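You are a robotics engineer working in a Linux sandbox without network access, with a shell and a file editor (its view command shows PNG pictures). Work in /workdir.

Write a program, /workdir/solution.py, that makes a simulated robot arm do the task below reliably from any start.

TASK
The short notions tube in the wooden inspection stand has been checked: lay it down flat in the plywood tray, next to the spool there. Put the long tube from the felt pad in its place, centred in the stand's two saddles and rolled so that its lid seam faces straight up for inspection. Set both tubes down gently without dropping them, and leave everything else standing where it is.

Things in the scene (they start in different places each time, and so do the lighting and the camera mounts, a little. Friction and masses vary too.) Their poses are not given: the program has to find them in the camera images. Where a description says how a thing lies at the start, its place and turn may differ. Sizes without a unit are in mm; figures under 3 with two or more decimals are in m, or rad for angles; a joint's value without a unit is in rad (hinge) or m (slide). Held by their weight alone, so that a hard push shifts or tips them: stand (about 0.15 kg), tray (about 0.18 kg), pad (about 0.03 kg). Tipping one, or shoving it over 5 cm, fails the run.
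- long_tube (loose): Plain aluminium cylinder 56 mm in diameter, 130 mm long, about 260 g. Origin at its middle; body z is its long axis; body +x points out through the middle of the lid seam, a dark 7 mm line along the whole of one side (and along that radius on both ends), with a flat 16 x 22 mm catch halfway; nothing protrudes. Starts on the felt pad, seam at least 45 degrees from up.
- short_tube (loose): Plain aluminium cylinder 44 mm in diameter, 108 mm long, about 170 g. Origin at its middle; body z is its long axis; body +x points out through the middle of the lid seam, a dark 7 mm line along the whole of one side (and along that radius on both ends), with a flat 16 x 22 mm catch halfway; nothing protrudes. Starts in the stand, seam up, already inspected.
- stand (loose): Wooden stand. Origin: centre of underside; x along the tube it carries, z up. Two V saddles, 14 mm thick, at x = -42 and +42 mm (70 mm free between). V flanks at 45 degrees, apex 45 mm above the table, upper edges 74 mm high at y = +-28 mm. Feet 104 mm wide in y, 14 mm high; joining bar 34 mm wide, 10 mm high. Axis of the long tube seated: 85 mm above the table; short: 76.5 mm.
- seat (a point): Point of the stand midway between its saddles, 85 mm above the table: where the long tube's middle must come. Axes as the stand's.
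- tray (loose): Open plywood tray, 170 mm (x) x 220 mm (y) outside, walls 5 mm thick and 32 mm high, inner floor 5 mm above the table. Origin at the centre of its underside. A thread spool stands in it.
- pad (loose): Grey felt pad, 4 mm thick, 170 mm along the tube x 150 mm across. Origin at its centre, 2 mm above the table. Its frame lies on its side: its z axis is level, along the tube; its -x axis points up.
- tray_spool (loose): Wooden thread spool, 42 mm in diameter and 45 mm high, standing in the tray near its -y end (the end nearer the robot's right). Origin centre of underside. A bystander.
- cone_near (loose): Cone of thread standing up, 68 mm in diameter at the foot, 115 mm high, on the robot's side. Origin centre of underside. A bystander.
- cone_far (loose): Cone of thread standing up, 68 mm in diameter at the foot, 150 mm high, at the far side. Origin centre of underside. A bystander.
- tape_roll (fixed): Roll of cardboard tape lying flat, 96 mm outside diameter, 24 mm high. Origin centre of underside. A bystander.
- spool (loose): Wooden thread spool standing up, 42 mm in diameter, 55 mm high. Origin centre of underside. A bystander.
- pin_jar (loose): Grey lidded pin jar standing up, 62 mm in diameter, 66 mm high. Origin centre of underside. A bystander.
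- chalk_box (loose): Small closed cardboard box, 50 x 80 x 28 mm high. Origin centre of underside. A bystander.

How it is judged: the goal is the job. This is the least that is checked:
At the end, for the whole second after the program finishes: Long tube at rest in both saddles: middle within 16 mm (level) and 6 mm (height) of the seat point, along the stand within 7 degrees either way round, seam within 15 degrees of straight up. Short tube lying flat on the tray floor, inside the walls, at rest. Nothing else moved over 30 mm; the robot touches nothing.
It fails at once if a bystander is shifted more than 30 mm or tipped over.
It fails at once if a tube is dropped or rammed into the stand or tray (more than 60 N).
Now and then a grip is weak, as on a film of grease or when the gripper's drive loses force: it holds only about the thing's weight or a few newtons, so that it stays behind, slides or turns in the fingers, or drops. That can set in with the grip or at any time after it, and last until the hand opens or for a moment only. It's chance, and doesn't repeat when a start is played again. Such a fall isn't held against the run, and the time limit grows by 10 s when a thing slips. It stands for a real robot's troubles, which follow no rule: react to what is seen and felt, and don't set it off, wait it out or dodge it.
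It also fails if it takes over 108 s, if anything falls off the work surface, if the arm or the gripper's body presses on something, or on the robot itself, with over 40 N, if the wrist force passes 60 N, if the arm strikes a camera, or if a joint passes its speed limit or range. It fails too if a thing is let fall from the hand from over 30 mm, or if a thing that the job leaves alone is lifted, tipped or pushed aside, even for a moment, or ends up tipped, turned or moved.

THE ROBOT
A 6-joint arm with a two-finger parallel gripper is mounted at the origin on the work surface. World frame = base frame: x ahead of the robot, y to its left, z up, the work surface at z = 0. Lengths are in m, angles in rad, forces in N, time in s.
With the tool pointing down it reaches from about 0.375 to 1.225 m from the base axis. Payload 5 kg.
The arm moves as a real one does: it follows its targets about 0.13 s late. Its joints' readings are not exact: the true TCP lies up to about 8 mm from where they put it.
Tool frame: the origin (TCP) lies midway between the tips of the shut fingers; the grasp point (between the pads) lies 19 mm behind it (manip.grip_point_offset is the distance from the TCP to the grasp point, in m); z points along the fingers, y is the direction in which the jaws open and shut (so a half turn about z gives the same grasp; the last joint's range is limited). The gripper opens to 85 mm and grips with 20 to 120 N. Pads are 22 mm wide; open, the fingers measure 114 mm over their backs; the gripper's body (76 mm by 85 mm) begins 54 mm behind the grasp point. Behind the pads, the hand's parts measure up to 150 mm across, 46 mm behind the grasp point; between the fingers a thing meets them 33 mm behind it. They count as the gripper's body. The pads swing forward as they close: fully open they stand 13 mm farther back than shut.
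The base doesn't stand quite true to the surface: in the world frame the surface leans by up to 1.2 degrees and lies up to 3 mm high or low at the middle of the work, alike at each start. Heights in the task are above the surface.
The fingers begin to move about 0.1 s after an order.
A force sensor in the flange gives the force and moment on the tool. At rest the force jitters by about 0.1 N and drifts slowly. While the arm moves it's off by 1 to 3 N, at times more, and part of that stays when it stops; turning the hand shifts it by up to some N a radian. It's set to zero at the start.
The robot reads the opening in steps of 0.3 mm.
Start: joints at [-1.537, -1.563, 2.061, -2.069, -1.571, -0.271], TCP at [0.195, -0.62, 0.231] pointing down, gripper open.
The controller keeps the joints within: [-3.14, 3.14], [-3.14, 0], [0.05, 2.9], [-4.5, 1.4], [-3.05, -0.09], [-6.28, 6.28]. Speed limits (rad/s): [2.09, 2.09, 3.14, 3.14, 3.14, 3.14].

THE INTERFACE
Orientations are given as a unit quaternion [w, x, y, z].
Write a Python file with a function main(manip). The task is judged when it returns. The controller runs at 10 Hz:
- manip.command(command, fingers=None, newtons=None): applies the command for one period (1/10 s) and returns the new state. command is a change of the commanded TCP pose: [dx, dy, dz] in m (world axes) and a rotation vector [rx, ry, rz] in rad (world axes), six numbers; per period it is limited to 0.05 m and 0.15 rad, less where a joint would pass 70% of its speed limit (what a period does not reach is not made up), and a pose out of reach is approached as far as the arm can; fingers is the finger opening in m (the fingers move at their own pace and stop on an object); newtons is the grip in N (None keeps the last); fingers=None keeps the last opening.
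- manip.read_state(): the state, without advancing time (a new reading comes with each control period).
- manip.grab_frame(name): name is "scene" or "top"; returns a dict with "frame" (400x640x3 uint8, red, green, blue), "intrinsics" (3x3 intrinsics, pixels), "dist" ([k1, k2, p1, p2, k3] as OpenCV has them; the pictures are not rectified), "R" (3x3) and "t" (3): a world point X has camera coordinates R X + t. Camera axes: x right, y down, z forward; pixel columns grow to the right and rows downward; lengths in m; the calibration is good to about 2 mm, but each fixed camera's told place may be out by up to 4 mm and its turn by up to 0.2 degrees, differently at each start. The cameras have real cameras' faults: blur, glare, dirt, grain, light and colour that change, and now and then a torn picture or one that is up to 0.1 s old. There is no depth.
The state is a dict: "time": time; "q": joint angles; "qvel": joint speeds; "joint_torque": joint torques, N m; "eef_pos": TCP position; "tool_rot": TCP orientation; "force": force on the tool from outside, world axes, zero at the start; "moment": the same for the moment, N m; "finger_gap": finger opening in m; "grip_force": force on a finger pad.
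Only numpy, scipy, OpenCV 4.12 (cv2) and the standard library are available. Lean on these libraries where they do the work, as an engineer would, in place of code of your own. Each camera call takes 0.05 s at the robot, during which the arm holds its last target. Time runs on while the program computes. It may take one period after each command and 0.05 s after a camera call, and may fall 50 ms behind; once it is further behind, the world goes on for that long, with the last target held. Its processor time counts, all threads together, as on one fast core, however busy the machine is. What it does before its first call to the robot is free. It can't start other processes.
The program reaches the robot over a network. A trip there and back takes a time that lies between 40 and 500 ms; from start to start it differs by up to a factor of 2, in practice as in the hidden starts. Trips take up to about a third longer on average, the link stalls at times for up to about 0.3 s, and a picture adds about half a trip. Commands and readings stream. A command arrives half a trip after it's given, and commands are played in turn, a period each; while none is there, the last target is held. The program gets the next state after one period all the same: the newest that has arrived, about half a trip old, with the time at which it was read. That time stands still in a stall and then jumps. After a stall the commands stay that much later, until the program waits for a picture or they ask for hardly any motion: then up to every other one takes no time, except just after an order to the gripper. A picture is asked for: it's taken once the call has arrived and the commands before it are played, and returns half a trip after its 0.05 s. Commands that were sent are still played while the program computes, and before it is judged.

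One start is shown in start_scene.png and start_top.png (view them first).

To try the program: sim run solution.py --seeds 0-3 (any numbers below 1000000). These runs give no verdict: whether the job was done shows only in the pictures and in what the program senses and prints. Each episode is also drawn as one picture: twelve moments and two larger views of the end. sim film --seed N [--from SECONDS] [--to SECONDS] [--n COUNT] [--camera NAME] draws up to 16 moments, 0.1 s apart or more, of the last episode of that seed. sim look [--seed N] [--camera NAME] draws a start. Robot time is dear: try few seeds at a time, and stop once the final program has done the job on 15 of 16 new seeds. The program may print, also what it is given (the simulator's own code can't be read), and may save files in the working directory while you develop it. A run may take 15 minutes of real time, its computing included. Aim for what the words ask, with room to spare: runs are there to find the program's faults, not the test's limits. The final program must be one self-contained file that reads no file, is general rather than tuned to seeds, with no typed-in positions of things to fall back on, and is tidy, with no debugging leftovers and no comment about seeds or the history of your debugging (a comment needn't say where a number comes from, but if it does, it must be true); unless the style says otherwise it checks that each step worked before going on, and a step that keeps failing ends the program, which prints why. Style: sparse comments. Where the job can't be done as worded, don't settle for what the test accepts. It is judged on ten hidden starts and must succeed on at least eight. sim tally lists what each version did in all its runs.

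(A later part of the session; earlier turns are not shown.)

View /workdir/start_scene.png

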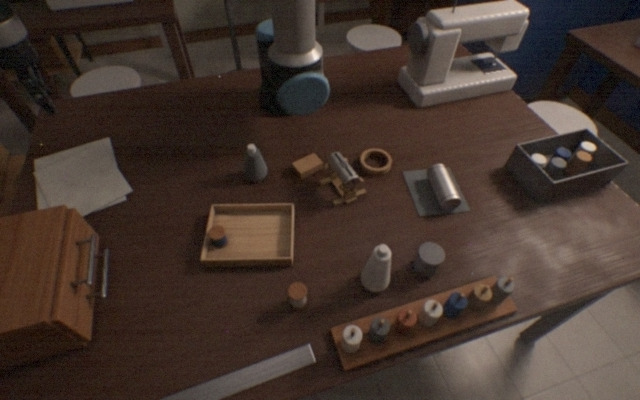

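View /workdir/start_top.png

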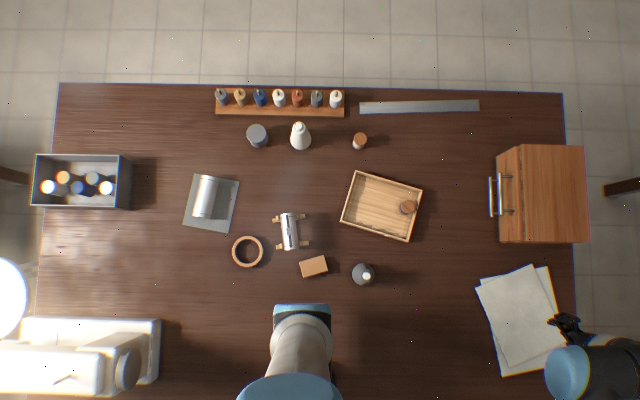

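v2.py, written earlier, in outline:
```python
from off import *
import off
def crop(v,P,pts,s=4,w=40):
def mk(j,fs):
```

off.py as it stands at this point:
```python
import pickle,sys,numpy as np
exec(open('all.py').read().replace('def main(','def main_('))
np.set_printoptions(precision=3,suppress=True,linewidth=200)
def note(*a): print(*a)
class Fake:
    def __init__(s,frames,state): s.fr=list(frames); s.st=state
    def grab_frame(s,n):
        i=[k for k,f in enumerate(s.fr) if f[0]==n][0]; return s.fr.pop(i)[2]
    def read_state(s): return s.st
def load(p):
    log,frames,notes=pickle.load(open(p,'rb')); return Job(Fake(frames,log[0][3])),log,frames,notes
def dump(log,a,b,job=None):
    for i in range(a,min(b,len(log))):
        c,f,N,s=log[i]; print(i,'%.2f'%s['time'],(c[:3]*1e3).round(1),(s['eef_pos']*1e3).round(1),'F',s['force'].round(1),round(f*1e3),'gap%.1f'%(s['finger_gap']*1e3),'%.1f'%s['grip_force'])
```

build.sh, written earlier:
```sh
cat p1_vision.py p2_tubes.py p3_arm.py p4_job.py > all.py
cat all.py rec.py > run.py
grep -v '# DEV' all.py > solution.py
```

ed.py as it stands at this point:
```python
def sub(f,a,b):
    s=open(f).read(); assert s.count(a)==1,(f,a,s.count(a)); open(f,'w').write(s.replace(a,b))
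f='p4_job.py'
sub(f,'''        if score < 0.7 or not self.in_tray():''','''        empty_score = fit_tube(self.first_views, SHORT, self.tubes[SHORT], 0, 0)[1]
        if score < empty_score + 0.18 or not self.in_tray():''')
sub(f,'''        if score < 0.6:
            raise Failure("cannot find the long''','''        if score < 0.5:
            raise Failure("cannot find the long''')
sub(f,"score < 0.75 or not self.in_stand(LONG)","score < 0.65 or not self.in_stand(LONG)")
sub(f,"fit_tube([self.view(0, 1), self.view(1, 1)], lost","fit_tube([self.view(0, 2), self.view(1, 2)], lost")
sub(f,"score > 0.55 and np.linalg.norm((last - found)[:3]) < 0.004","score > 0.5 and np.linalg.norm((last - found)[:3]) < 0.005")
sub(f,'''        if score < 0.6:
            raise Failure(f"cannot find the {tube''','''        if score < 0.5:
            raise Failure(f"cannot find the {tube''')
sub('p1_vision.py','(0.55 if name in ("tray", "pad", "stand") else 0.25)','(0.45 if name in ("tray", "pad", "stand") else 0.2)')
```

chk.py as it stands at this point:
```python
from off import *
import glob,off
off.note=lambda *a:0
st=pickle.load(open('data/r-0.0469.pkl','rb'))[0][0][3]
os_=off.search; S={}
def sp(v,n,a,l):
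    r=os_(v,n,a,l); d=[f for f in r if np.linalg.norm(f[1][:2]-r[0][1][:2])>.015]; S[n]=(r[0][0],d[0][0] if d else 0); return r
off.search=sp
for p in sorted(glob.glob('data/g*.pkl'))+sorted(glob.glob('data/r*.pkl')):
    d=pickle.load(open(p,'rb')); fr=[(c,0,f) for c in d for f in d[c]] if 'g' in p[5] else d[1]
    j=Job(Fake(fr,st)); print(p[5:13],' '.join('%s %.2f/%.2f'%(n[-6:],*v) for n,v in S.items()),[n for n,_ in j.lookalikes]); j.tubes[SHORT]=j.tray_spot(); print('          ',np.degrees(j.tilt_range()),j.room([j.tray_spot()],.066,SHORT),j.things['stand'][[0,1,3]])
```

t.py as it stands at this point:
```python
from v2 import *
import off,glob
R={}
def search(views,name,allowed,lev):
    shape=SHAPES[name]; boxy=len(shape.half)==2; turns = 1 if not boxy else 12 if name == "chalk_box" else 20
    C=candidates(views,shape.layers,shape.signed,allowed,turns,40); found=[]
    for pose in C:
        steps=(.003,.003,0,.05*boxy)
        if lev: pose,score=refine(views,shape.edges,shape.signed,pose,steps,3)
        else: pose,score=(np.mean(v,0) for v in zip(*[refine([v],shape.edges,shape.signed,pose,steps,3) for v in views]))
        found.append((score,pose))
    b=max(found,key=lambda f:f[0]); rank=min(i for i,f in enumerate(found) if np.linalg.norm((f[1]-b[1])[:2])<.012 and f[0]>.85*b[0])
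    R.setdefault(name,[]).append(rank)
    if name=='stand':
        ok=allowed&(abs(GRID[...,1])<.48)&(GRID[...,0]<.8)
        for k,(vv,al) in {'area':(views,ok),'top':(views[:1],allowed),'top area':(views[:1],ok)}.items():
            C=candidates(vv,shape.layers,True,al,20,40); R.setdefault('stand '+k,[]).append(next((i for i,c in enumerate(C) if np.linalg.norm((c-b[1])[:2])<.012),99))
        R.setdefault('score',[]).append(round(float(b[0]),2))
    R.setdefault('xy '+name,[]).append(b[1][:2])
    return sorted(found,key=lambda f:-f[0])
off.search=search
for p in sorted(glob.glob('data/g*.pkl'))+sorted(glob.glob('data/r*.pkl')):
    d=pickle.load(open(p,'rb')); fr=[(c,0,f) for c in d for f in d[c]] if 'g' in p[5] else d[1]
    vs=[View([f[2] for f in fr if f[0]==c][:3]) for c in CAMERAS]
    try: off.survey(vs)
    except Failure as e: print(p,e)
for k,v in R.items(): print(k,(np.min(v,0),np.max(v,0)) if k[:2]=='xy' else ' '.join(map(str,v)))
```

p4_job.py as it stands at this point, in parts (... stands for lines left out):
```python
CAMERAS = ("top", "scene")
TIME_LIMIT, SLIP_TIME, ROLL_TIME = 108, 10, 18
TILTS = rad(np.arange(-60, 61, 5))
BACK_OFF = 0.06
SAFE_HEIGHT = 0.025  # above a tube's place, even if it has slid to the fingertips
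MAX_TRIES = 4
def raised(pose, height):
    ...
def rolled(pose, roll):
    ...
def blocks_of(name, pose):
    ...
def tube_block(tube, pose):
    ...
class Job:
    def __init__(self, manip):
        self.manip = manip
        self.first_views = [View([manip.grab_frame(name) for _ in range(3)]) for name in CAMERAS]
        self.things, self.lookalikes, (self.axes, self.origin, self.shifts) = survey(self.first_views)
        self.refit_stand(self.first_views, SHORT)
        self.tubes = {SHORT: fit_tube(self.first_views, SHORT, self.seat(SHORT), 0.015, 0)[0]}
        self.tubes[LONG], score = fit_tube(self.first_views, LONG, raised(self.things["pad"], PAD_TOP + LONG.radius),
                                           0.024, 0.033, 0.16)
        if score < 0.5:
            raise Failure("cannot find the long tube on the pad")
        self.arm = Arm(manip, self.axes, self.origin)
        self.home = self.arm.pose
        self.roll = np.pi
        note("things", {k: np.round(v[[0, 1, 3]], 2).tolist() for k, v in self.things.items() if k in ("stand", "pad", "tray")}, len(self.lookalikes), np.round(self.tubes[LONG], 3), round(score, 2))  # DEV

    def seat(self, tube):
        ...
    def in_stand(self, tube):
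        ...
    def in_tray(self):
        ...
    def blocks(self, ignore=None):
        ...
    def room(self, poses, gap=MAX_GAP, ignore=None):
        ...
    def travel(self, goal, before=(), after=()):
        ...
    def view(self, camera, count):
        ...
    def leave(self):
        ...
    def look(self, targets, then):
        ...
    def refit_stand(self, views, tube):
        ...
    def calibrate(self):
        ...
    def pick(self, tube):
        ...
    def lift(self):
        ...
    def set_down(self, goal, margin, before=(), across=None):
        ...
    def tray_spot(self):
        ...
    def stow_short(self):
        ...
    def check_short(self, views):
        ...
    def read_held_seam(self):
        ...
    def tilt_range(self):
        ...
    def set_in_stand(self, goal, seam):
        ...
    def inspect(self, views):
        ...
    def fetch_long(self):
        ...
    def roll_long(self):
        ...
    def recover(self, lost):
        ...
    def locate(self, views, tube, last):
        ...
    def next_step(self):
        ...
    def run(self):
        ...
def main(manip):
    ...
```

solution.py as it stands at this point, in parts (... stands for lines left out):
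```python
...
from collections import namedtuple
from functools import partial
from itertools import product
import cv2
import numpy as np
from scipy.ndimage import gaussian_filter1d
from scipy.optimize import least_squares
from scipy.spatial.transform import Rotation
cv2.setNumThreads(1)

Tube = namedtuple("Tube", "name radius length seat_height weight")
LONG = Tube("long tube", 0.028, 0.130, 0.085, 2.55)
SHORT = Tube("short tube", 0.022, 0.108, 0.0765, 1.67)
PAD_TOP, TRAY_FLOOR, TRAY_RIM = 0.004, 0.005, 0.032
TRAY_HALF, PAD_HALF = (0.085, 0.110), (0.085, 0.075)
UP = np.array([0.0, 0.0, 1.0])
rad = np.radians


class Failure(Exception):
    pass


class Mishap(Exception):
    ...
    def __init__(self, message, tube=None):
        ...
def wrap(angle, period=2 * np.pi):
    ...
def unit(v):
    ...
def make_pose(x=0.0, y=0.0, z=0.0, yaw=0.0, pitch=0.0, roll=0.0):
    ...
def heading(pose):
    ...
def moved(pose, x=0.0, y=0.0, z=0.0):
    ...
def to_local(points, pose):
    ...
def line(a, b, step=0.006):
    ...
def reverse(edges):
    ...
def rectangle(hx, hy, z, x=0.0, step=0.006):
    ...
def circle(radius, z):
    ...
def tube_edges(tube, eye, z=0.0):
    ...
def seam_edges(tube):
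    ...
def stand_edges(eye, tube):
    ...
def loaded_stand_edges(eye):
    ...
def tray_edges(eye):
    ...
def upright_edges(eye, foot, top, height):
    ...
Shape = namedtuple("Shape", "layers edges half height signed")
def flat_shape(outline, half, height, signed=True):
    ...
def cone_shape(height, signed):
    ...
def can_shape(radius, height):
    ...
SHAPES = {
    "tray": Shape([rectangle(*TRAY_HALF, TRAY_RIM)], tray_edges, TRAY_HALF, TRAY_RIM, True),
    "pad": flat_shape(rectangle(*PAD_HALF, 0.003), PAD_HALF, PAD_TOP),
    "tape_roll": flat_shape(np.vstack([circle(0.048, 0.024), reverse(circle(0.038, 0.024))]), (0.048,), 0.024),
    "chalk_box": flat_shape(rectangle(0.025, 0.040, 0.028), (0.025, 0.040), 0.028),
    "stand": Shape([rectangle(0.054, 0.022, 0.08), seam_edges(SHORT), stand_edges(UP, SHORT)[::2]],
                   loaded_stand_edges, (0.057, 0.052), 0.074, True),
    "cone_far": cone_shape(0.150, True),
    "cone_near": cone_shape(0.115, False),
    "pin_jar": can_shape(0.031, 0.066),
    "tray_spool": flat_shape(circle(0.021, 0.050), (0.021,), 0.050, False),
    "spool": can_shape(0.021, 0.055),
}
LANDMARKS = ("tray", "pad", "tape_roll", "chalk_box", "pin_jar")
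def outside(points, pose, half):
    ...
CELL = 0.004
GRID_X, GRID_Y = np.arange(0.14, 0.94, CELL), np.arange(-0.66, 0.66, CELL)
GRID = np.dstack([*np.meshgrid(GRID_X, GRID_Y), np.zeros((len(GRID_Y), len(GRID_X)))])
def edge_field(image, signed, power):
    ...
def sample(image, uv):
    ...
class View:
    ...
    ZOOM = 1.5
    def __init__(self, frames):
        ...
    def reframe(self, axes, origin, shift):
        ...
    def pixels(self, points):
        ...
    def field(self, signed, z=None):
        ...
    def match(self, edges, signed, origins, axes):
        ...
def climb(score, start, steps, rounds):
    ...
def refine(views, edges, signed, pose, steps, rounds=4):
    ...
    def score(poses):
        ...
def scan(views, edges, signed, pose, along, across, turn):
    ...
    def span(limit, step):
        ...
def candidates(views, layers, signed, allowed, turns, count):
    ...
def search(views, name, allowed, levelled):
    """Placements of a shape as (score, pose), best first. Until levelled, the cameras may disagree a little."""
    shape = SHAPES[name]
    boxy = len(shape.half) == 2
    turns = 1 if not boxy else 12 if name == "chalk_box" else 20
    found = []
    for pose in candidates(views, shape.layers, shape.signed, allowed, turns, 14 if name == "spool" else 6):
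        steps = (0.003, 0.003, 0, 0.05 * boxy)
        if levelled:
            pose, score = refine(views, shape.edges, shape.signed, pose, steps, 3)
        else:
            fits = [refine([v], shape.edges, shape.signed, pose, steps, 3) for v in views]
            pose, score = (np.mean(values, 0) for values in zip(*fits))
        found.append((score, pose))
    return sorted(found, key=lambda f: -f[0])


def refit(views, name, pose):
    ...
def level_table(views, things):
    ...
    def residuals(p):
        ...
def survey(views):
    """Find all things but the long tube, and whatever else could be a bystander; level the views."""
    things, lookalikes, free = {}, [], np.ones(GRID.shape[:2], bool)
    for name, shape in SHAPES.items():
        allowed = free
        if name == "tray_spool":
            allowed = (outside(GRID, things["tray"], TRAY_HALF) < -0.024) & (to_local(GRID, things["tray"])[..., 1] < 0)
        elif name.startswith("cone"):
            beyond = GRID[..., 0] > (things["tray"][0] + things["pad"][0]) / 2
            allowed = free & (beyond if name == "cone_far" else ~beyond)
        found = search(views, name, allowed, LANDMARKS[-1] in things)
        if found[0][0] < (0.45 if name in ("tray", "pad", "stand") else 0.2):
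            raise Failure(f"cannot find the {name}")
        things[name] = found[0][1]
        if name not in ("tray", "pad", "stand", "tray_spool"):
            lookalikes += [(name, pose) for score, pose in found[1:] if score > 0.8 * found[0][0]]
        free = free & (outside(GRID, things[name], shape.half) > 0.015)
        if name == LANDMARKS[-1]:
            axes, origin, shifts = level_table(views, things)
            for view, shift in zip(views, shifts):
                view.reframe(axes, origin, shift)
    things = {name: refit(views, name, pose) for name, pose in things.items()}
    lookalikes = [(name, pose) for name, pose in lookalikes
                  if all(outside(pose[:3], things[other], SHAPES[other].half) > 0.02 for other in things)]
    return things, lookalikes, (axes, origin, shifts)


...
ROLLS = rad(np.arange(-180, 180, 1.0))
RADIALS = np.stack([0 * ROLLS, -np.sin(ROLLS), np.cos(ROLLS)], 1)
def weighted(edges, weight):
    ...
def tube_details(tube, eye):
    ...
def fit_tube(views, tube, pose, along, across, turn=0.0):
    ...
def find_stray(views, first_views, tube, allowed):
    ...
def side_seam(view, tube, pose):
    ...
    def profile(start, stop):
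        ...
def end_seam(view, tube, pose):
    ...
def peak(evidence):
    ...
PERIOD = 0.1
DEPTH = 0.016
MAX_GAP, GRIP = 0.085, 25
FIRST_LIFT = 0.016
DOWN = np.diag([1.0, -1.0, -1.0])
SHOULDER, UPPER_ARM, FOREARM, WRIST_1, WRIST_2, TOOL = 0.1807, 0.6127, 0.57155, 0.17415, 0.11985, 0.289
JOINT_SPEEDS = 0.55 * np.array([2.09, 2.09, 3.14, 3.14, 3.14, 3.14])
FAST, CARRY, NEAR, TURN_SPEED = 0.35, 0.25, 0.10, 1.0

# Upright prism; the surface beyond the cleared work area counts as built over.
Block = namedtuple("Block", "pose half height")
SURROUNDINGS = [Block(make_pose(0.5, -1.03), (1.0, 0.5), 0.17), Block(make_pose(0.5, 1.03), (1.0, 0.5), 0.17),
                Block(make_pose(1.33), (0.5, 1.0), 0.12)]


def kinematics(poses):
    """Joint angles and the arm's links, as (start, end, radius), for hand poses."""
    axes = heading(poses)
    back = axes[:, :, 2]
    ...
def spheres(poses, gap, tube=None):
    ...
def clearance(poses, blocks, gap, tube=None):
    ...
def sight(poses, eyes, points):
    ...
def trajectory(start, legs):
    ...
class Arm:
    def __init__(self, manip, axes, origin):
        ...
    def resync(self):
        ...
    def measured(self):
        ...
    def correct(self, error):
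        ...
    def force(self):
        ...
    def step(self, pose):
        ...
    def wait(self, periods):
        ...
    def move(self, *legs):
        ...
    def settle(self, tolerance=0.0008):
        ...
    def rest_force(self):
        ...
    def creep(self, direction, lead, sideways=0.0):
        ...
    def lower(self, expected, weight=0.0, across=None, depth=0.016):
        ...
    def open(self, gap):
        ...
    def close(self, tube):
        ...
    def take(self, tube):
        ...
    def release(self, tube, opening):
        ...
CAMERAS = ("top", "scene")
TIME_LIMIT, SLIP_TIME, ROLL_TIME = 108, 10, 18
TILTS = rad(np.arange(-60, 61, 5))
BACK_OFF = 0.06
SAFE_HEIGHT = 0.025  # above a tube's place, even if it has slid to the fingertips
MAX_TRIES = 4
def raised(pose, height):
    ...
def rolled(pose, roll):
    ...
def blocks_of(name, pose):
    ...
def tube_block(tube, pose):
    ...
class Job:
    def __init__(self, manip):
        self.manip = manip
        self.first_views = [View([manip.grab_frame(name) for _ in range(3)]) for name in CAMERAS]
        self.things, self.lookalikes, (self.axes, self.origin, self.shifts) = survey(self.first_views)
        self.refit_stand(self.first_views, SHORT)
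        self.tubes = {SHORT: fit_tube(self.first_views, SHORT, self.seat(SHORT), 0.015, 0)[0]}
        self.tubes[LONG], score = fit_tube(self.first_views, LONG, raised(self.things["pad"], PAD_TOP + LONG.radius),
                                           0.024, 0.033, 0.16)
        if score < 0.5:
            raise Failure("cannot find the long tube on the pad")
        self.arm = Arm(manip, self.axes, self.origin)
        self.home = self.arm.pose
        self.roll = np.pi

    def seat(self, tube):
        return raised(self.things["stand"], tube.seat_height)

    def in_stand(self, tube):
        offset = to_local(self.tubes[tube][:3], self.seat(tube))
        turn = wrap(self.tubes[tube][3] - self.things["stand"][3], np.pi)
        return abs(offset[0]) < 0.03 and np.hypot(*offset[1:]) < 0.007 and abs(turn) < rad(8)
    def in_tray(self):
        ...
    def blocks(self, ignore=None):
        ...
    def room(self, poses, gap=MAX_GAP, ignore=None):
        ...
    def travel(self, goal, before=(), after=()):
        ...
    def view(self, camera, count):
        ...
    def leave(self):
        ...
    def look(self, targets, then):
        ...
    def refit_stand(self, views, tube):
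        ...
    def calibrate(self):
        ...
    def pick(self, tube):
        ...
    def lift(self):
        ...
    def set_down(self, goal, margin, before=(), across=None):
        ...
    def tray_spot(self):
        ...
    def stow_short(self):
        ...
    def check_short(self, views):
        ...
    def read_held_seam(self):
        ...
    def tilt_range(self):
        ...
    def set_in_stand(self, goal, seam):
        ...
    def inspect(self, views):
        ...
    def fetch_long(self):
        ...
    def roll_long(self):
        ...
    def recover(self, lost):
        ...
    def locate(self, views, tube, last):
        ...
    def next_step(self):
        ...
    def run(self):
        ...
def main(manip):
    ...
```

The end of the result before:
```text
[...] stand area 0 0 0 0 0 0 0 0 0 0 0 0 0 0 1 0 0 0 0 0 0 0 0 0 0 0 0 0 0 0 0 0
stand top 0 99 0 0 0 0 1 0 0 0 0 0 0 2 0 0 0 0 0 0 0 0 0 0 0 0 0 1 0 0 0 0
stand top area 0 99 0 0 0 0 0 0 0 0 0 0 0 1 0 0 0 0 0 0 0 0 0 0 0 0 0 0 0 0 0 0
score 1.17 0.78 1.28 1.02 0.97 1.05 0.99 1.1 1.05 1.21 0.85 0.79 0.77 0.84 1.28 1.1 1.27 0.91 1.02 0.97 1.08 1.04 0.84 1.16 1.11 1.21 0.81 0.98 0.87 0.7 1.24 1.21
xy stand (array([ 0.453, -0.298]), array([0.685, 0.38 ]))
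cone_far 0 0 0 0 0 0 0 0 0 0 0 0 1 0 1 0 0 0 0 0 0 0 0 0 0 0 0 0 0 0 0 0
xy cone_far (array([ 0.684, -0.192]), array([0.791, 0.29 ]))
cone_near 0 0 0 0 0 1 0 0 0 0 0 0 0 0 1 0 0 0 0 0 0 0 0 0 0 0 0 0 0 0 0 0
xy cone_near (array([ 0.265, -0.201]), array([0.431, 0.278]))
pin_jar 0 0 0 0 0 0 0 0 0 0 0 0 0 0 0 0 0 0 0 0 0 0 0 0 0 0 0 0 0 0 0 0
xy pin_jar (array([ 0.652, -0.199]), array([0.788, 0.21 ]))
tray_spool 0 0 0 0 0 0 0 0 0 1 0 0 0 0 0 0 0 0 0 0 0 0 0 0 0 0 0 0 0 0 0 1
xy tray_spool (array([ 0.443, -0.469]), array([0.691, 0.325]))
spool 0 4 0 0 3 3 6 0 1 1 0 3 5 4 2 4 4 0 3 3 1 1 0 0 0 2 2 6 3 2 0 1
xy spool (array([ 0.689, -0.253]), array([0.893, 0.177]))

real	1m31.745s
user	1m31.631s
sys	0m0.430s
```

```bash
cd /workdir && cat > ed.py <<'E'
def sub(f,a,b):
    s=open(f).read(); assert s.count(a)==1,(f,a,s.count(a)); open(f,'w').write(s.replace(a,b))
f='p1_vision.py'
sub(f,"UP = np.array([0.0, 0.0, 1.0])\n","CLEAR_X, CLEAR_Y = 0.83, 0.53  # limits of the cleared work area\nUP = np.array([0.0, 0.0, 1.0])\n")
sub(f,'14 if name == "spool" else 6','14 if name in ("spool", "stand") else 6')
sub(f,'''        allowed = free
        if name == "tray_spool":''','''        allowed, essential = free, name in ("tray", "pad", "stand")
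        if essential:
            allowed = free & (GRID[..., 0] < CLEAR_X) & (abs(GRID[..., 1]) < CLEAR_Y - 0.03)
        elif name == "tray_spool":''')
sub(f,'(0.45 if name in ("tray", "pad", "stand") else 0.2)','(0.45 if essential else 0.2)')
sub(f,'if name not in ("tray", "pad", "stand", "tray_spool"):','if not essential and name != "tray_spool":')
sub('p3_arm.py','''SURROUNDINGS = [Block(make_pose(0.5, -1.03), (1.0, 0.5), 0.17), Block(make_pose(0.5, 1.03), (1.0, 0.5), 0.17),
                Block(make_pose(1.33), (0.5, 1.0), 0.12)]''','''SURROUNDINGS = [Block(make_pose(CLEAR_X + 0.5), (0.5, 1.0), 0.12),
                *(Block(make_pose(0.5, s * (CLEAR_Y + 0.5)), (1.0, 0.5), 0.17) for s in (-1, 1))]''')
f='p4_job.py'
s=open(f).read(); a=s.index("        self.first_views = [View"); b=s.index("        self.arm = Arm("); body=s[a:b]
sub(f,body,'''        try:
            self.find_things(3)
        except Failure as failure:
            print(f"{failure}; looking again")
            self.find_things(8)
''')
sub(f,"    def seat(self, tube):","    def find_things(self, frames):\n"+body.replace("[manip.grab_frame(name) for _ in range(3)]","[self.manip.grab_frame(name) for _ in range(frames)]")+"\n    def seat(self, tube):")
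E
python3 ed.py && sh build.sh && awk 'length>120{print FILENAME": "FNR}' solution.py; (cat run.py; cat <<'E'
def _run(self):
    self.tubes[SHORT]=self.tray_spot(); print('tilts',np.degrees(self.tilt_range()),'room tray',self.room([self.tray_spot()],.066,SHORT).round(3),'room pad',self.room([self.tubes[LONG]],.072,LONG).round(3)); raise Failure('survey only')
Job.run=_run
E
) > surv.py; touch stamp; sim run surv.py --seeds 310,400-419 | grep -v "peaks\|printed\|survey only\| tilts \[[-0-9. ]*\]$" | cut -c1-190
```

```text
seed 310: stopped at 3.03 s: the program stopped with an error, or used up its computing time (3.03 s, 1.32 s of it while the program computed)
    Traceback (most recent call last):
      File "/workdir/surv.py", line 1149, in main
        try: _main(r)
             ~~~~~^^^
      File "/workdir/surv.py", line 1131, in main
        job = Job(manip)
      File "/workdir/surv.py", line 791, in __init__
        note("things", {k: np.round(v[[0, 1, 3]], 2).tolist() for k, v in self.things.items() if k in ("stand", "pad", "tray")}, len(self.lookalikes), np.round(self.tubes[LONG], 3), round(sc
                                                                                                                                                                                            ^^
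    NameError: name 'score' is not defined
    2.9 stand moved [0.2 1.2 0. ] 0.0 0.98
    rec data/r-0.0093.pkl
seed 400: stopped at 2.77 s: the program stopped with an error, or used up its computing time (2.77 s, 1.21 s of it while the program computed)
    Traceback (most recent call last):
      File "/workdir/surv.py", line 1149, in main
        try: _main(r)
             ~~~~~^^^
      File "/workdir/surv.py", line 1131, in main
        job = Job(manip)
      File "/workdir/surv.py", line 791, in __init__
        note("things", {k: np.round(v[[0, 1, 3]], 2).tolist() for k, v in self.things.items() if k in ("stand", "pad", "tray")}, len(self.lookalikes), np.round(self.tubes[LONG], 3), round(sc
                                                                                                                                                                                            ^^
    NameError: name 'score' is not defined
    2.6 stand moved [2.7 1.  0. ] -1.4 1.47
    rec data/r0.0109.pkl
seed 401: stopped at 2.27 s: the program stopped with an error, or used up its computing time (2.27 s, 1.0 s of it while the program computed)
    Traceback (most recent call last):
      File "/workdir/surv.py", line 1149, in main
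        try: _main(r)
             ~~~~~^^^
      File "/workdir/surv.py", line 1131, in main
        job = Job(manip)
      File "/workdir/surv.py", line 791, in __init__
        note("things", {k: np.round(v[[0, 1, 3]], 2).tolist() for k, v in self.things.items() if k in ("stand", "pad", "tray")}, len(self.lookalikes), np.round(self.tubes[LONG], 3), round(sc
                                                                                                                                                                                            ^^
    NameError: name 'score' is not defined
    2.2 stand moved [2.3 0.4 0. ] 0.3 1.53
    rec data/r-0.0167.pkl
seed 402: stopped at 2.83 s: the program stopped with an error, or used up its computing time (2.83 s, 1.14 s of it while the program computed)
    Traceback (most recent call last):
      File "/workdir/surv.py", line 1149, in main
        try: _main(r)
             ~~~~~^^^
      File "/workdir/surv.py", line 1131, in main
        job = Job(manip)
      File "/workdir/surv.py", line 791, in __init__
        note("things", {k: np.round(v[[0, 1, 3]], 2).tolist() for k, v in self.things.items() if k in ("stand", "pad", "tray")}, len(self.lookalikes), np.round(self.tubes[LONG], 3), round(sc
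                                                                                                                                                                                            ^^
    NameError: name 'score' is not defined
    2.7 stand moved [5.4 1.3 0. ] -0.9 0.93
    rec data/r-0.0261.pkl
seed 403: stopped at 2.55 s: the program stopped with an error, or used up its computing time (2.55 s, 1.08 s of it while the program computed)
    Traceback (most recent call last):
      File "/workdir/surv.py", line 1149, in main
        try: _main(r)
             ~~~~~^^^
      File "/workdir/surv.py", line 1131, in main
        job = Job(manip)
      File "/workdir/surv.py", line 791, in __init__
        note("things", {k: np.round(v[[0, 1, 3]], 2).tolist() for k, v in self.things.items() if k in ("stand", "pad", "tray")}, len(self.lookalikes), np.round(self.tubes[LONG], 3), round(sc
                                                                                                                                                                                            ^^
    NameError: name 'score' is not defined
    2.4 stand moved [-2.1  1.6  0. ] 0.3 1.48
    rec data/r-0.0224.pkl
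seed 404: stopped at 3.03 s: the program stopped with an error, or used up its computing time (3.03 s, 1.2 s of it while the program computed)
    Traceback (most recent call last):
      File "/workdir/surv.py", line 1149, in main
        try: _main(r)
             ~~~~~^^^
      File "/workdir/surv.py", line 1131, in main
        job = Job(manip)
      File "/workdir/surv.py", line 791, in __init__
        note("things", {k: np.round(v[[0, 1, 3]], 2).tolist() for k, v in self.things.items() if k in ("stand", "pad", "tray")}, len(self.lookalikes), np.round(self.tubes[LONG], 3), round(sc
                                                                                                                                                                                            ^^
    NameError: name 'score' is not defined
    2.9 stand moved [0.2 0.5 0. ] -0.6 1.46
    rec data/r-0.0134.pkl
seed 405: stopped at 2.77 s: the program stopped with an error, or used up its computing time (2.77 s, 1.22 s of it while the program computed)
    Traceback (most recent call last):
      File "/workdir/surv.py", line 1149, in main
        try: _main(r)
             ~~~~~^^^
      File "/workdir/surv.py", line 1131, in main
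        job = Job(manip)
      File "/workdir/surv.py", line 791, in __init__
        note("things", {k: np.round(v[[0, 1, 3]], 2).tolist() for k, v in self.things.items() if k in ("stand", "pad", "tray")}, len(self.lookalikes), np.round(self.tubes[LONG], 3), round(sc
                                                                                                                                                                                            ^^
    NameError: name 'score' is not defined
    2.6 stand moved [ 1. -0.  0.] 0.3 1.04
    rec data/r-0.0177.pkl
seed 406: stopped at 2.66 s: the program stopped with an error, or used up its computing time (2.66 s, 1.18 s of it while the program computed)
    Traceback (most recent call last):
      File "/workdir/surv.py", line 1149, in main
        try: _main(r)
             ~~~~~^^^
      File "/workdir/surv.py", line 1131, in main
        job = Job(manip)
      File "/workdir/surv.py", line 791, in __init__
        note("things", {k: np.round(v[[0, 1, 3]], 2).tolist() for k, v in self.things.items() if k in ("stand", "pad", "tray")}, len(self.lookalikes), np.round(self.tubes[LONG], 3), round(sc
                                                                                                                                                                                            ^^
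    NameError: name 'score' is not defined
    2.5 stand moved [-2.2  0.3  0. ] -0.3 1.34
    rec data/r-0.0354.pkl
seed 407: stopped at 2.60 s: the program stopped with an error, or used up its computing time (2.6 s, 1.17 s of it while the program computed)
    Traceback (most recent call last):
      File "/workdir/surv.py", line 1149, in main
        try: _main(r)
             ~~~~~^^^
      File "/workdir/surv.py", line 1131, in main
        job = Job(manip)
      File "/workdir/surv.py", line 791, in __init__
        note("things", {k: np.round(v[[0, 1, 3]], 2).tolist() for k, v in self.things.items() if k in ("stand", "pad", "tray")}, len(self.lookalikes), np.round(self.tubes[LONG], 3), round(sc
                                                                                                                                                                                            ^^
    NameError: name 'score' is not defined
    2.5 stand moved [-4.2  0.5  0. ] -1.7 1.54
    rec data/r0.0001.pkl
seed 408: stopped at 2.70 s: the program stopped with an error, or used up its computing time (2.7 s, 1.12 s of it while the program computed)
    Traceback (most recent call last):
      File "/workdir/surv.py", line 1149, in main
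        try: _main(r)
             ~~~~~^^^
      File "/workdir/surv.py", line 1131, in main
        job = Job(manip)
      File "/workdir/surv.py", line 791, in __init__
        note("things", {k: np.round(v[[0, 1, 3]], 2).tolist() for k, v in self.things.items() if k in ("stand", "pad", "tray")}, len(self.lookalikes), np.round(self.tubes[LONG], 3), round(sc
                                                                                                                                                                                            ^^
    NameError: name 'score' is not defined
    2.6 stand moved [-2.4  0.7  0. ] 0.0 1.19
    rec data/r-0.0356.pkl
seed 409: stopped at 2.59 s: the program stopped with an error, or used up its computing time (2.59 s, 1.13 s of it while the program computed)
    Traceback (most recent call last):
      File "/workdir/surv.py", line 1149, in main
        try: _main(r)
             ~~~~~^^^
      File "/workdir/surv.py", line 1131, in main
        job = Job(manip)
      File "/workdir/surv.py", line 791, in __init__
        note("things", {k: np.round(v[[0, 1, 3]], 2).tolist() for k, v in self.things.items() if k in ("stand", "pad", "tray")}, len(self.lookalikes), np.round(self.tubes[LONG], 3), round(sc
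                                                                                                                                                                                            ^^
    NameError: name 'score' is not defined
    2.5 stand moved [1.8 0.4 0. ] 0.6 1.36
    rec data/r-0.0145.pkl
seed 410: stopped at 2.23 s: the program stopped with an error, or used up its computing time (2.23 s, 0.92 s of it while the program computed)
    Traceback (most recent call last):
      File "/workdir/surv.py", line 1149, in main
        try: _main(r)
             ~~~~~^^^
      File "/workdir/surv.py", line 1131, in main
        job = Job(manip)
      File "/workdir/surv.py", line 791, in __init__
        note("things", {k: np.round(v[[0, 1, 3]], 2).tolist() for k, v in self.things.items() if k in ("stand", "pad", "tray")}, len(self.lookalikes), np.round(self.tubes[LONG], 3), round(sc
                                                                                                                                                                                            ^^
    NameError: name 'score' is not defined
    2.2 stand moved [ 1.5 -0.2  0. ] 0.0 1.44
    rec data/r-0.0484.pkl
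seed 411: stopped at 2.57 s: the program stopped with an error, or used up its computing time (2.57 s, 1.23 s of it while the program computed)
    Traceback (most recent call last):
      File "/workdir/surv.py", line 1149, in main
        try: _main(r)
             ~~~~~^^^
      File "/workdir/surv.py", line 1131, in main
        job = Job(manip)
      File "/workdir/surv.py", line 791, in __init__
        note("things", {k: np.round(v[[0, 1, 3]], 2).tolist() for k, v in self.things.items() if k in ("stand", "pad", "tray")}, len(self.lookalikes), np.round(self.tubes[LONG], 3), round(sc
                                                                                                                                                                                            ^^
    NameError: name 'score' is not defined
    2.5 stand moved [2.8 0.1 0. ] 0.3 1.49
    rec data/r-0.0344.pkl
seed 412: stopped at 2.39 s: the program stopped with an error, or used up its computing time (2.39 s, 1.06 s of it while the program computed)
    Traceback (most recent call last):
      File "/workdir/surv.py", line 1149, in main
        try: _main(r)
             ~~~~~^^^
      File "/workdir/surv.py", line 1131, in main
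        job = Job(manip)
      File "/workdir/surv.py", line 791, in __init__
        note("things", {k: np.round(v[[0, 1, 3]], 2).tolist() for k, v in self.things.items() if k in ("stand", "pad", "tray")}, len(self.lookalikes), np.round(self.tubes[LONG], 3), round(sc
                                                                                                                                                                                            ^^
    NameError: name 'score' is not defined
    2.3 stand moved [-2.9  2.   0. ] 1.4 1.25
    rec data/r0.0046.pkl
seed 413: stopped at 2.73 s: the program stopped with an error, or used up its computing time (2.73 s, 1.15 s of it while the program computed)
    Traceback (most recent call last):
      File "/workdir/surv.py", line 1149, in main
        try: _main(r)
             ~~~~~^^^
      File "/workdir/surv.py", line 1131, in main
        job = Job(manip)
      File "/workdir/surv.py", line 791, in __init__
        note("things", {k: np.round(v[[0, 1, 3]], 2).tolist() for k, v in self.things.items() if k in ("stand", "pad", "tray")}, len(self.lookalikes), np.round(self.tubes[LONG], 3), round(sc
                                                                                                                                                                                            ^^
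    NameError: name 'score' is not defined
    2.6 stand moved [-0.4  0.7  0. ] 0.3 1.38
    rec data/r-0.0105.pkl
seed 414: stopped at 2.79 s: the program stopped with an error, or used up its computing time (2.79 s, 1.16 s of it while the program computed)
    Traceback (most recent call last):
      File "/workdir/surv.py", line 1149, in main
        try: _main(r)
             ~~~~~^^^
      File "/workdir/surv.py", line 1131, in main
        job = Job(manip)
      File "/workdir/surv.py", line 791, in __init__
        note("things", {k: np.round(v[[0, 1, 3]], 2).tolist() for k, v in self.things.items() if k in ("stand", "pad", "tray")}, len(self.lookalikes), np.round(self.tubes[LONG], 3), round(sc
                                                                                                                                                                                            ^^
    NameError: name 'score' is not defined
    2.6 stand moved [-0.5  2.3  0. ] 0.0 0.68
    rec data/r-0.0275.pkl
seed 415: stopped at 2.80 s: the program stopped with an error, or used up its computing time (2.8 s, 1.15 s of it while the program computed)
    Traceback (most recent call last):
      File "/workdir/surv.py", line 1149, in main
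        try: _main(r)
             ~~~~~^^^
      File "/workdir/surv.py", line 1131, in main
        job = Job(manip)
      File "/workdir/surv.py", line 791, in __init__
        note("things", {k: np.round(v[[0, 1, 3]], 2).tolist() for k, v in self.things.items() if k in ("stand", "pad", "tray")}, len(self.lookalikes), np.round(self.tubes[LONG], 3), round(sc
                                                                                                                                                                                            ^^
    NameError: name 'score' is not defined
    2.7 stand moved [-0.1  0.5  0. ] -0.3 1.28
    rec data/r-0.0476.pkl
seed 416: stopped at 2.34 s: the program stopped with an error, or used up its computing time (2.34 s, 1.0 s of it while the program computed)
    Traceback (most recent call last):
      File "/workdir/surv.py", line 1149, in main
        try: _main(r)
             ~~~~~^^^
      File "/workdir/surv.py", line 1131, in main
        job = Job(manip)
      File "/workdir/surv.py", line 791, in __init__
        note("things", {k: np.round(v[[0, 1, 3]], 2).tolist() for k, v in self.things.items() if k in ("stand", "pad", "tray")}, len(self.lookalikes), np.round(self.tubes[LONG], 3), round(sc
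                                                                                                                                                                                            ^^
    NameError: name 'score' is not defined
    2.2 stand moved [-1.6  0.8  0. ] -0.6 1.44
    rec data/r-0.0396.pkl
seed 417: stopped at 2.45 s: the program stopped with an error, or used up its computing time (2.45 s, 1.0 s of it while the program computed)
    Traceback (most recent call last):
      File "/workdir/surv.py", line 1149, in main
        try: _main(r)
             ~~~~~^^^
      File "/workdir/surv.py", line 1131, in main
        job = Job(manip)
      File "/workdir/surv.py", line 791, in __init__
        note("things", {k: np.round(v[[0, 1, 3]], 2).tolist() for k, v in self.things.items() if k in ("stand", "pad", "tray")}, len(self.lookalikes), np.round(self.tubes[LONG], 3), round(sc
                                                                                                                                                                                            ^^
    NameError: name 'score' is not defined
    2.4 stand moved [-2.3  1.1  0. ] -0.3 1.37
    rec data/r-0.0240.pkl
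seed 418: stopped at 2.98 s: the program stopped with an error, or used up its computing time (2.98 s, 1.07 s of it while the program computed)
    Traceback (most recent call last):
      File "/workdir/surv.py", line 1149, in main
        try: _main(r)
             ~~~~~^^^
      File "/workdir/surv.py", line 1131, in main
        job = Job(manip)
      File "/workdir/surv.py", line 791, in __init__
        note("things", {k: np.round(v[[0, 1, 3]], 2).tolist() for k, v in self.things.items() if k in ("stand", "pad", "tray")}, len(self.lookalikes), np.round(self.tubes[LONG], 3), round(sc
                                                                                                                                                                                            ^^
    NameError: name 'score' is not defined
    2.8 stand moved [-1.4  0.4  0. ] 0.0 1.37
    rec data/r-0.0291.pkl
seed 419: stopped at 3.02 s: the program stopped with an error, or used up its computing time (3.02 s, 1.16 s of it while the program computed)
    Traceback (most recent call last):
      File "/workdir/surv.py", line 1149, in main
        try: _main(r)
             ~~~~~^^^
      File "/workdir/surv.py", line 1131, in main
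        job = Job(manip)
      File "/workdir/surv.py", line 791, in __init__
        note("things", {k: np.round(v[[0, 1, 3]], 2).tolist() for k, v in self.things.items() if k in ("stand", "pad", "tray")}, len(self.lookalikes), np.round(self.tubes[LONG], 3), round(sc
                                                                                                                                                                                            ^^
    NameError: name 'score' is not defined
    2.9 stand moved [0.9 1.3 0. ] -0.3 1.12
    rec data/r-0.0454.pkl
21 run
```

```bash
cd /workdir && sed -i 's/, np.round(self.tubes\[LONG\], 3), round(score, 2))  # DEV/)  # DEV/' p4_job.py && sh build.sh && cat > t.py <<'E'
from v2 import *
import off,glob,os
st=pickle.load(open('data/r-0.0469.pkl','rb'))[0][0][3]
_s=off.search; S={}
def search(v,n,a,l): r=_s(v,n,a,l); S[n]=r[0][0]; return r
off.search=search
fs=[f for f in sorted(glob.glob('data/r*.pkl'),key=os.path.getmtime) if os.path.getmtime(f)>os.path.getmtime('stamp')]
T=[]
for i,f in enumerate(fs):
    fr=pickle.load(open(f,'rb'))[1]; j=Job(Fake(fr,st)); V=j.first_views
    ls=fit_tube(V,LONG,j.tubes[LONG],0,0)[1]; ss=fit_tube(V,SHORT,j.tubes[SHORT],0,0)[1]; so=to_local(j.tubes[SHORT][:3],j.seat(SHORT))*1e3
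    v=V[0]; im=np.exp(v.log)-1; im=((im/np.percentile(im,99.5)).clip(0,1)**.7*255).astype(np.uint8)[...,::-1].copy()
    def draw(P,e,c):
        for u in v.pixels(e[:,:3]@heading(P).T+P[:3]): cv2.circle(im,tuple(u.round().astype(int)),0,c,1)
    for n,P in j.things.items(): draw(P,SHAPES[n].edges(to_local(v.eye,P)),(0,255,0))
    for n,P in j.lookalikes: draw(P,SHAPES[n].edges(to_local(v.eye,P)),(0,0,255))
    draw(j.tubes[LONG],tube_edges(LONG,to_local(v.eye,j.tubes[LONG])),(255,0,255))
    u=v.pixels(np.array([.58,0,0])).astype(int); k=im[max(u[1]-170,0):,u[0]-250:u[0]+250][:330]; cv2.putText(k,str(i),(5,25),0,.8,(0,255,255),2); T.append(k)
    j.tubes[SHORT]=j.tray_spot()
    print(i,f[5:13],' '.join('%.2f'%x for x in S.values()),'long %.2f short %.2f'%(ls,ss),so.round(1),np.degrees(j.tilt_range()),j.room([j.tray_spot()],.066,SHORT).round(3))
T+=[T[0]*0]*(-len(T)%4)
cv2.imwrite('z.png',np.vstack([np.hstack(T[i:i+4]) for i in range(0,len(T),4)]))
E
python3 t.py
```

View /workdir/z.png

```text
0 r-0.0093 1.12 1.17 1.24 1.32 0.79 1.19 0.48 0.83 0.55 0.87 long 1.16 short 1.23 [ 0.4 -1.1  0. ] [-45.  60.] [0.02]
1 r-0.0167 1.48 1.41 1.69 1.70 1.06 1.46 0.78 1.34 0.77 1.20 long 1.55 short 1.75 [-6.1 -0.5  0. ] [-60.  60.] [0.02]
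2 r0.0109. 1.53 1.44 1.68 1.68 0.87 1.47 0.67 1.32 0.69 1.17 long 1.45 short 1.47 [-6.   0.7  0. ] [-45.  60.] [0.017]
3 r-0.0261 1.21 0.99 1.39 1.41 0.62 1.23 0.34 1.14 0.42 0.98 long 0.96 short 1.02 [-7.3  1.2  0. ] [-45.  60.] [0.012]
4 r-0.0224 1.53 1.48 1.73 1.72 1.28 1.37 0.67 1.31 0.79 1.20 long 1.53 short 1.82 [4.6 0.2 0. ] [-60.  60.] [0.019]
5 r-0.0177 1.13 0.92 1.04 0.85 0.55 0.95 0.42 0.84 0.41 0.70 long 0.58 short 0.73 [-7.4  2.2  0. ] [-45.  60.] [0.014]
6 r-0.0354 1.46 1.19 1.70 1.66 1.18 1.46 0.61 1.30 0.71 1.14 long 1.53 short 1.75 [6.4 0.4 0. ] [-60.  60.] [0.012]
7 r-0.0134 1.18 1.35 1.60 1.63 0.97 1.38 0.71 1.14 0.58 1.14 long 1.43 short 1.73 [9.2 0.5 0. ] [-60.  60.] [0.014]
8 r0.0001. 1.44 1.33 1.63 1.58 1.14 1.44 0.79 1.06 0.73 1.08 long 1.45 short 1.49 [ 7.3 -1.3  0. ] [-50.  20.] [0.013]
9 r-0.0145 1.15 1.23 1.44 1.49 0.98 1.37 0.58 1.20 0.79 1.14 long 1.25 short 1.21 [-4.3  1.7  0. ] [-55.  60.] [0.015]
10 r-0.0356 1.09 1.12 1.32 1.35 0.88 1.17 0.53 0.94 0.64 0.88 long 0.95 short 1.31 [7.  0.4 0. ] [-55.  60.] [0.017]
11 r-0.0484 1.43 0.82 1.53 1.54 1.09 1.49 0.76 1.04 0.87 1.14 long 1.57 short 1.48 [-3.  -0.2  0. ] [-60.  50.] [0.023]
12 r-0.0344 1.53 1.18 1.47 1.25 0.95 1.54 0.69 1.32 0.76 1.12 long 1.09 short 1.62 [-6.5  1.7  0. ] [-60.  60.] [0.014]
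13 r0.0046. 1.69 1.54 1.67 1.64 1.08 1.61 0.75 1.27 0.81 1.11 long 1.77 short 1.84 [ 5.4 -1.5  0. ] [-60.  60.] [0.013]
14 r-0.0105 1.47 1.31 1.60 1.55 1.05 1.41 0.78 1.11 0.60 1.03 long 1.29 short 1.60 [ 0.8 -0.1  0. ] [-60.  60.] [0.013]
15 r-0.0275 1.51 1.36 1.52 1.53 0.87 1.42 0.56 1.12 0.80 1.16 long 1.19 short 1.47 [1.3 0.1 0. ] [-45.  60.] [0.017]
16 r-0.0476 1.09 1.22 1.38 1.39 0.89 1.17 0.68 0.87 0.53 0.92 long 1.04 short 1.47 [8.3 0.2 0. ] [-60.  60.] [0.012]
17 r-0.0396 1.52 1.43 1.63 1.54 1.31 1.43 0.80 1.09 0.55 1.11 long 1.34 short 1.56 [ 3.1 -0.8  0. ] [-45.  40.] [0.018]
18 r-0.0240 1.41 1.41 1.63 1.60 1.16 1.55 0.79 1.31 0.90 1.21 long 1.75 short 1.73 [ 7.  -1.4  0. ] [-60.  60.] [0.014]
19 r-0.0291 1.44 1.24 1.74 1.76 1.35 1.60 0.71 1.35 0.69 1.25 long 1.61 short 1.87 [3.1 0.2 0. ] [-45.  15.] [0.012]
20 r-0.0454 1.21 1.17 1.38 1.34 0.84 1.12 0.58 1.08 0.54 1.01 long 1.04 short 1.21 [-1.2 -0.3  0. ] [-50.  60.] [0.024]
```

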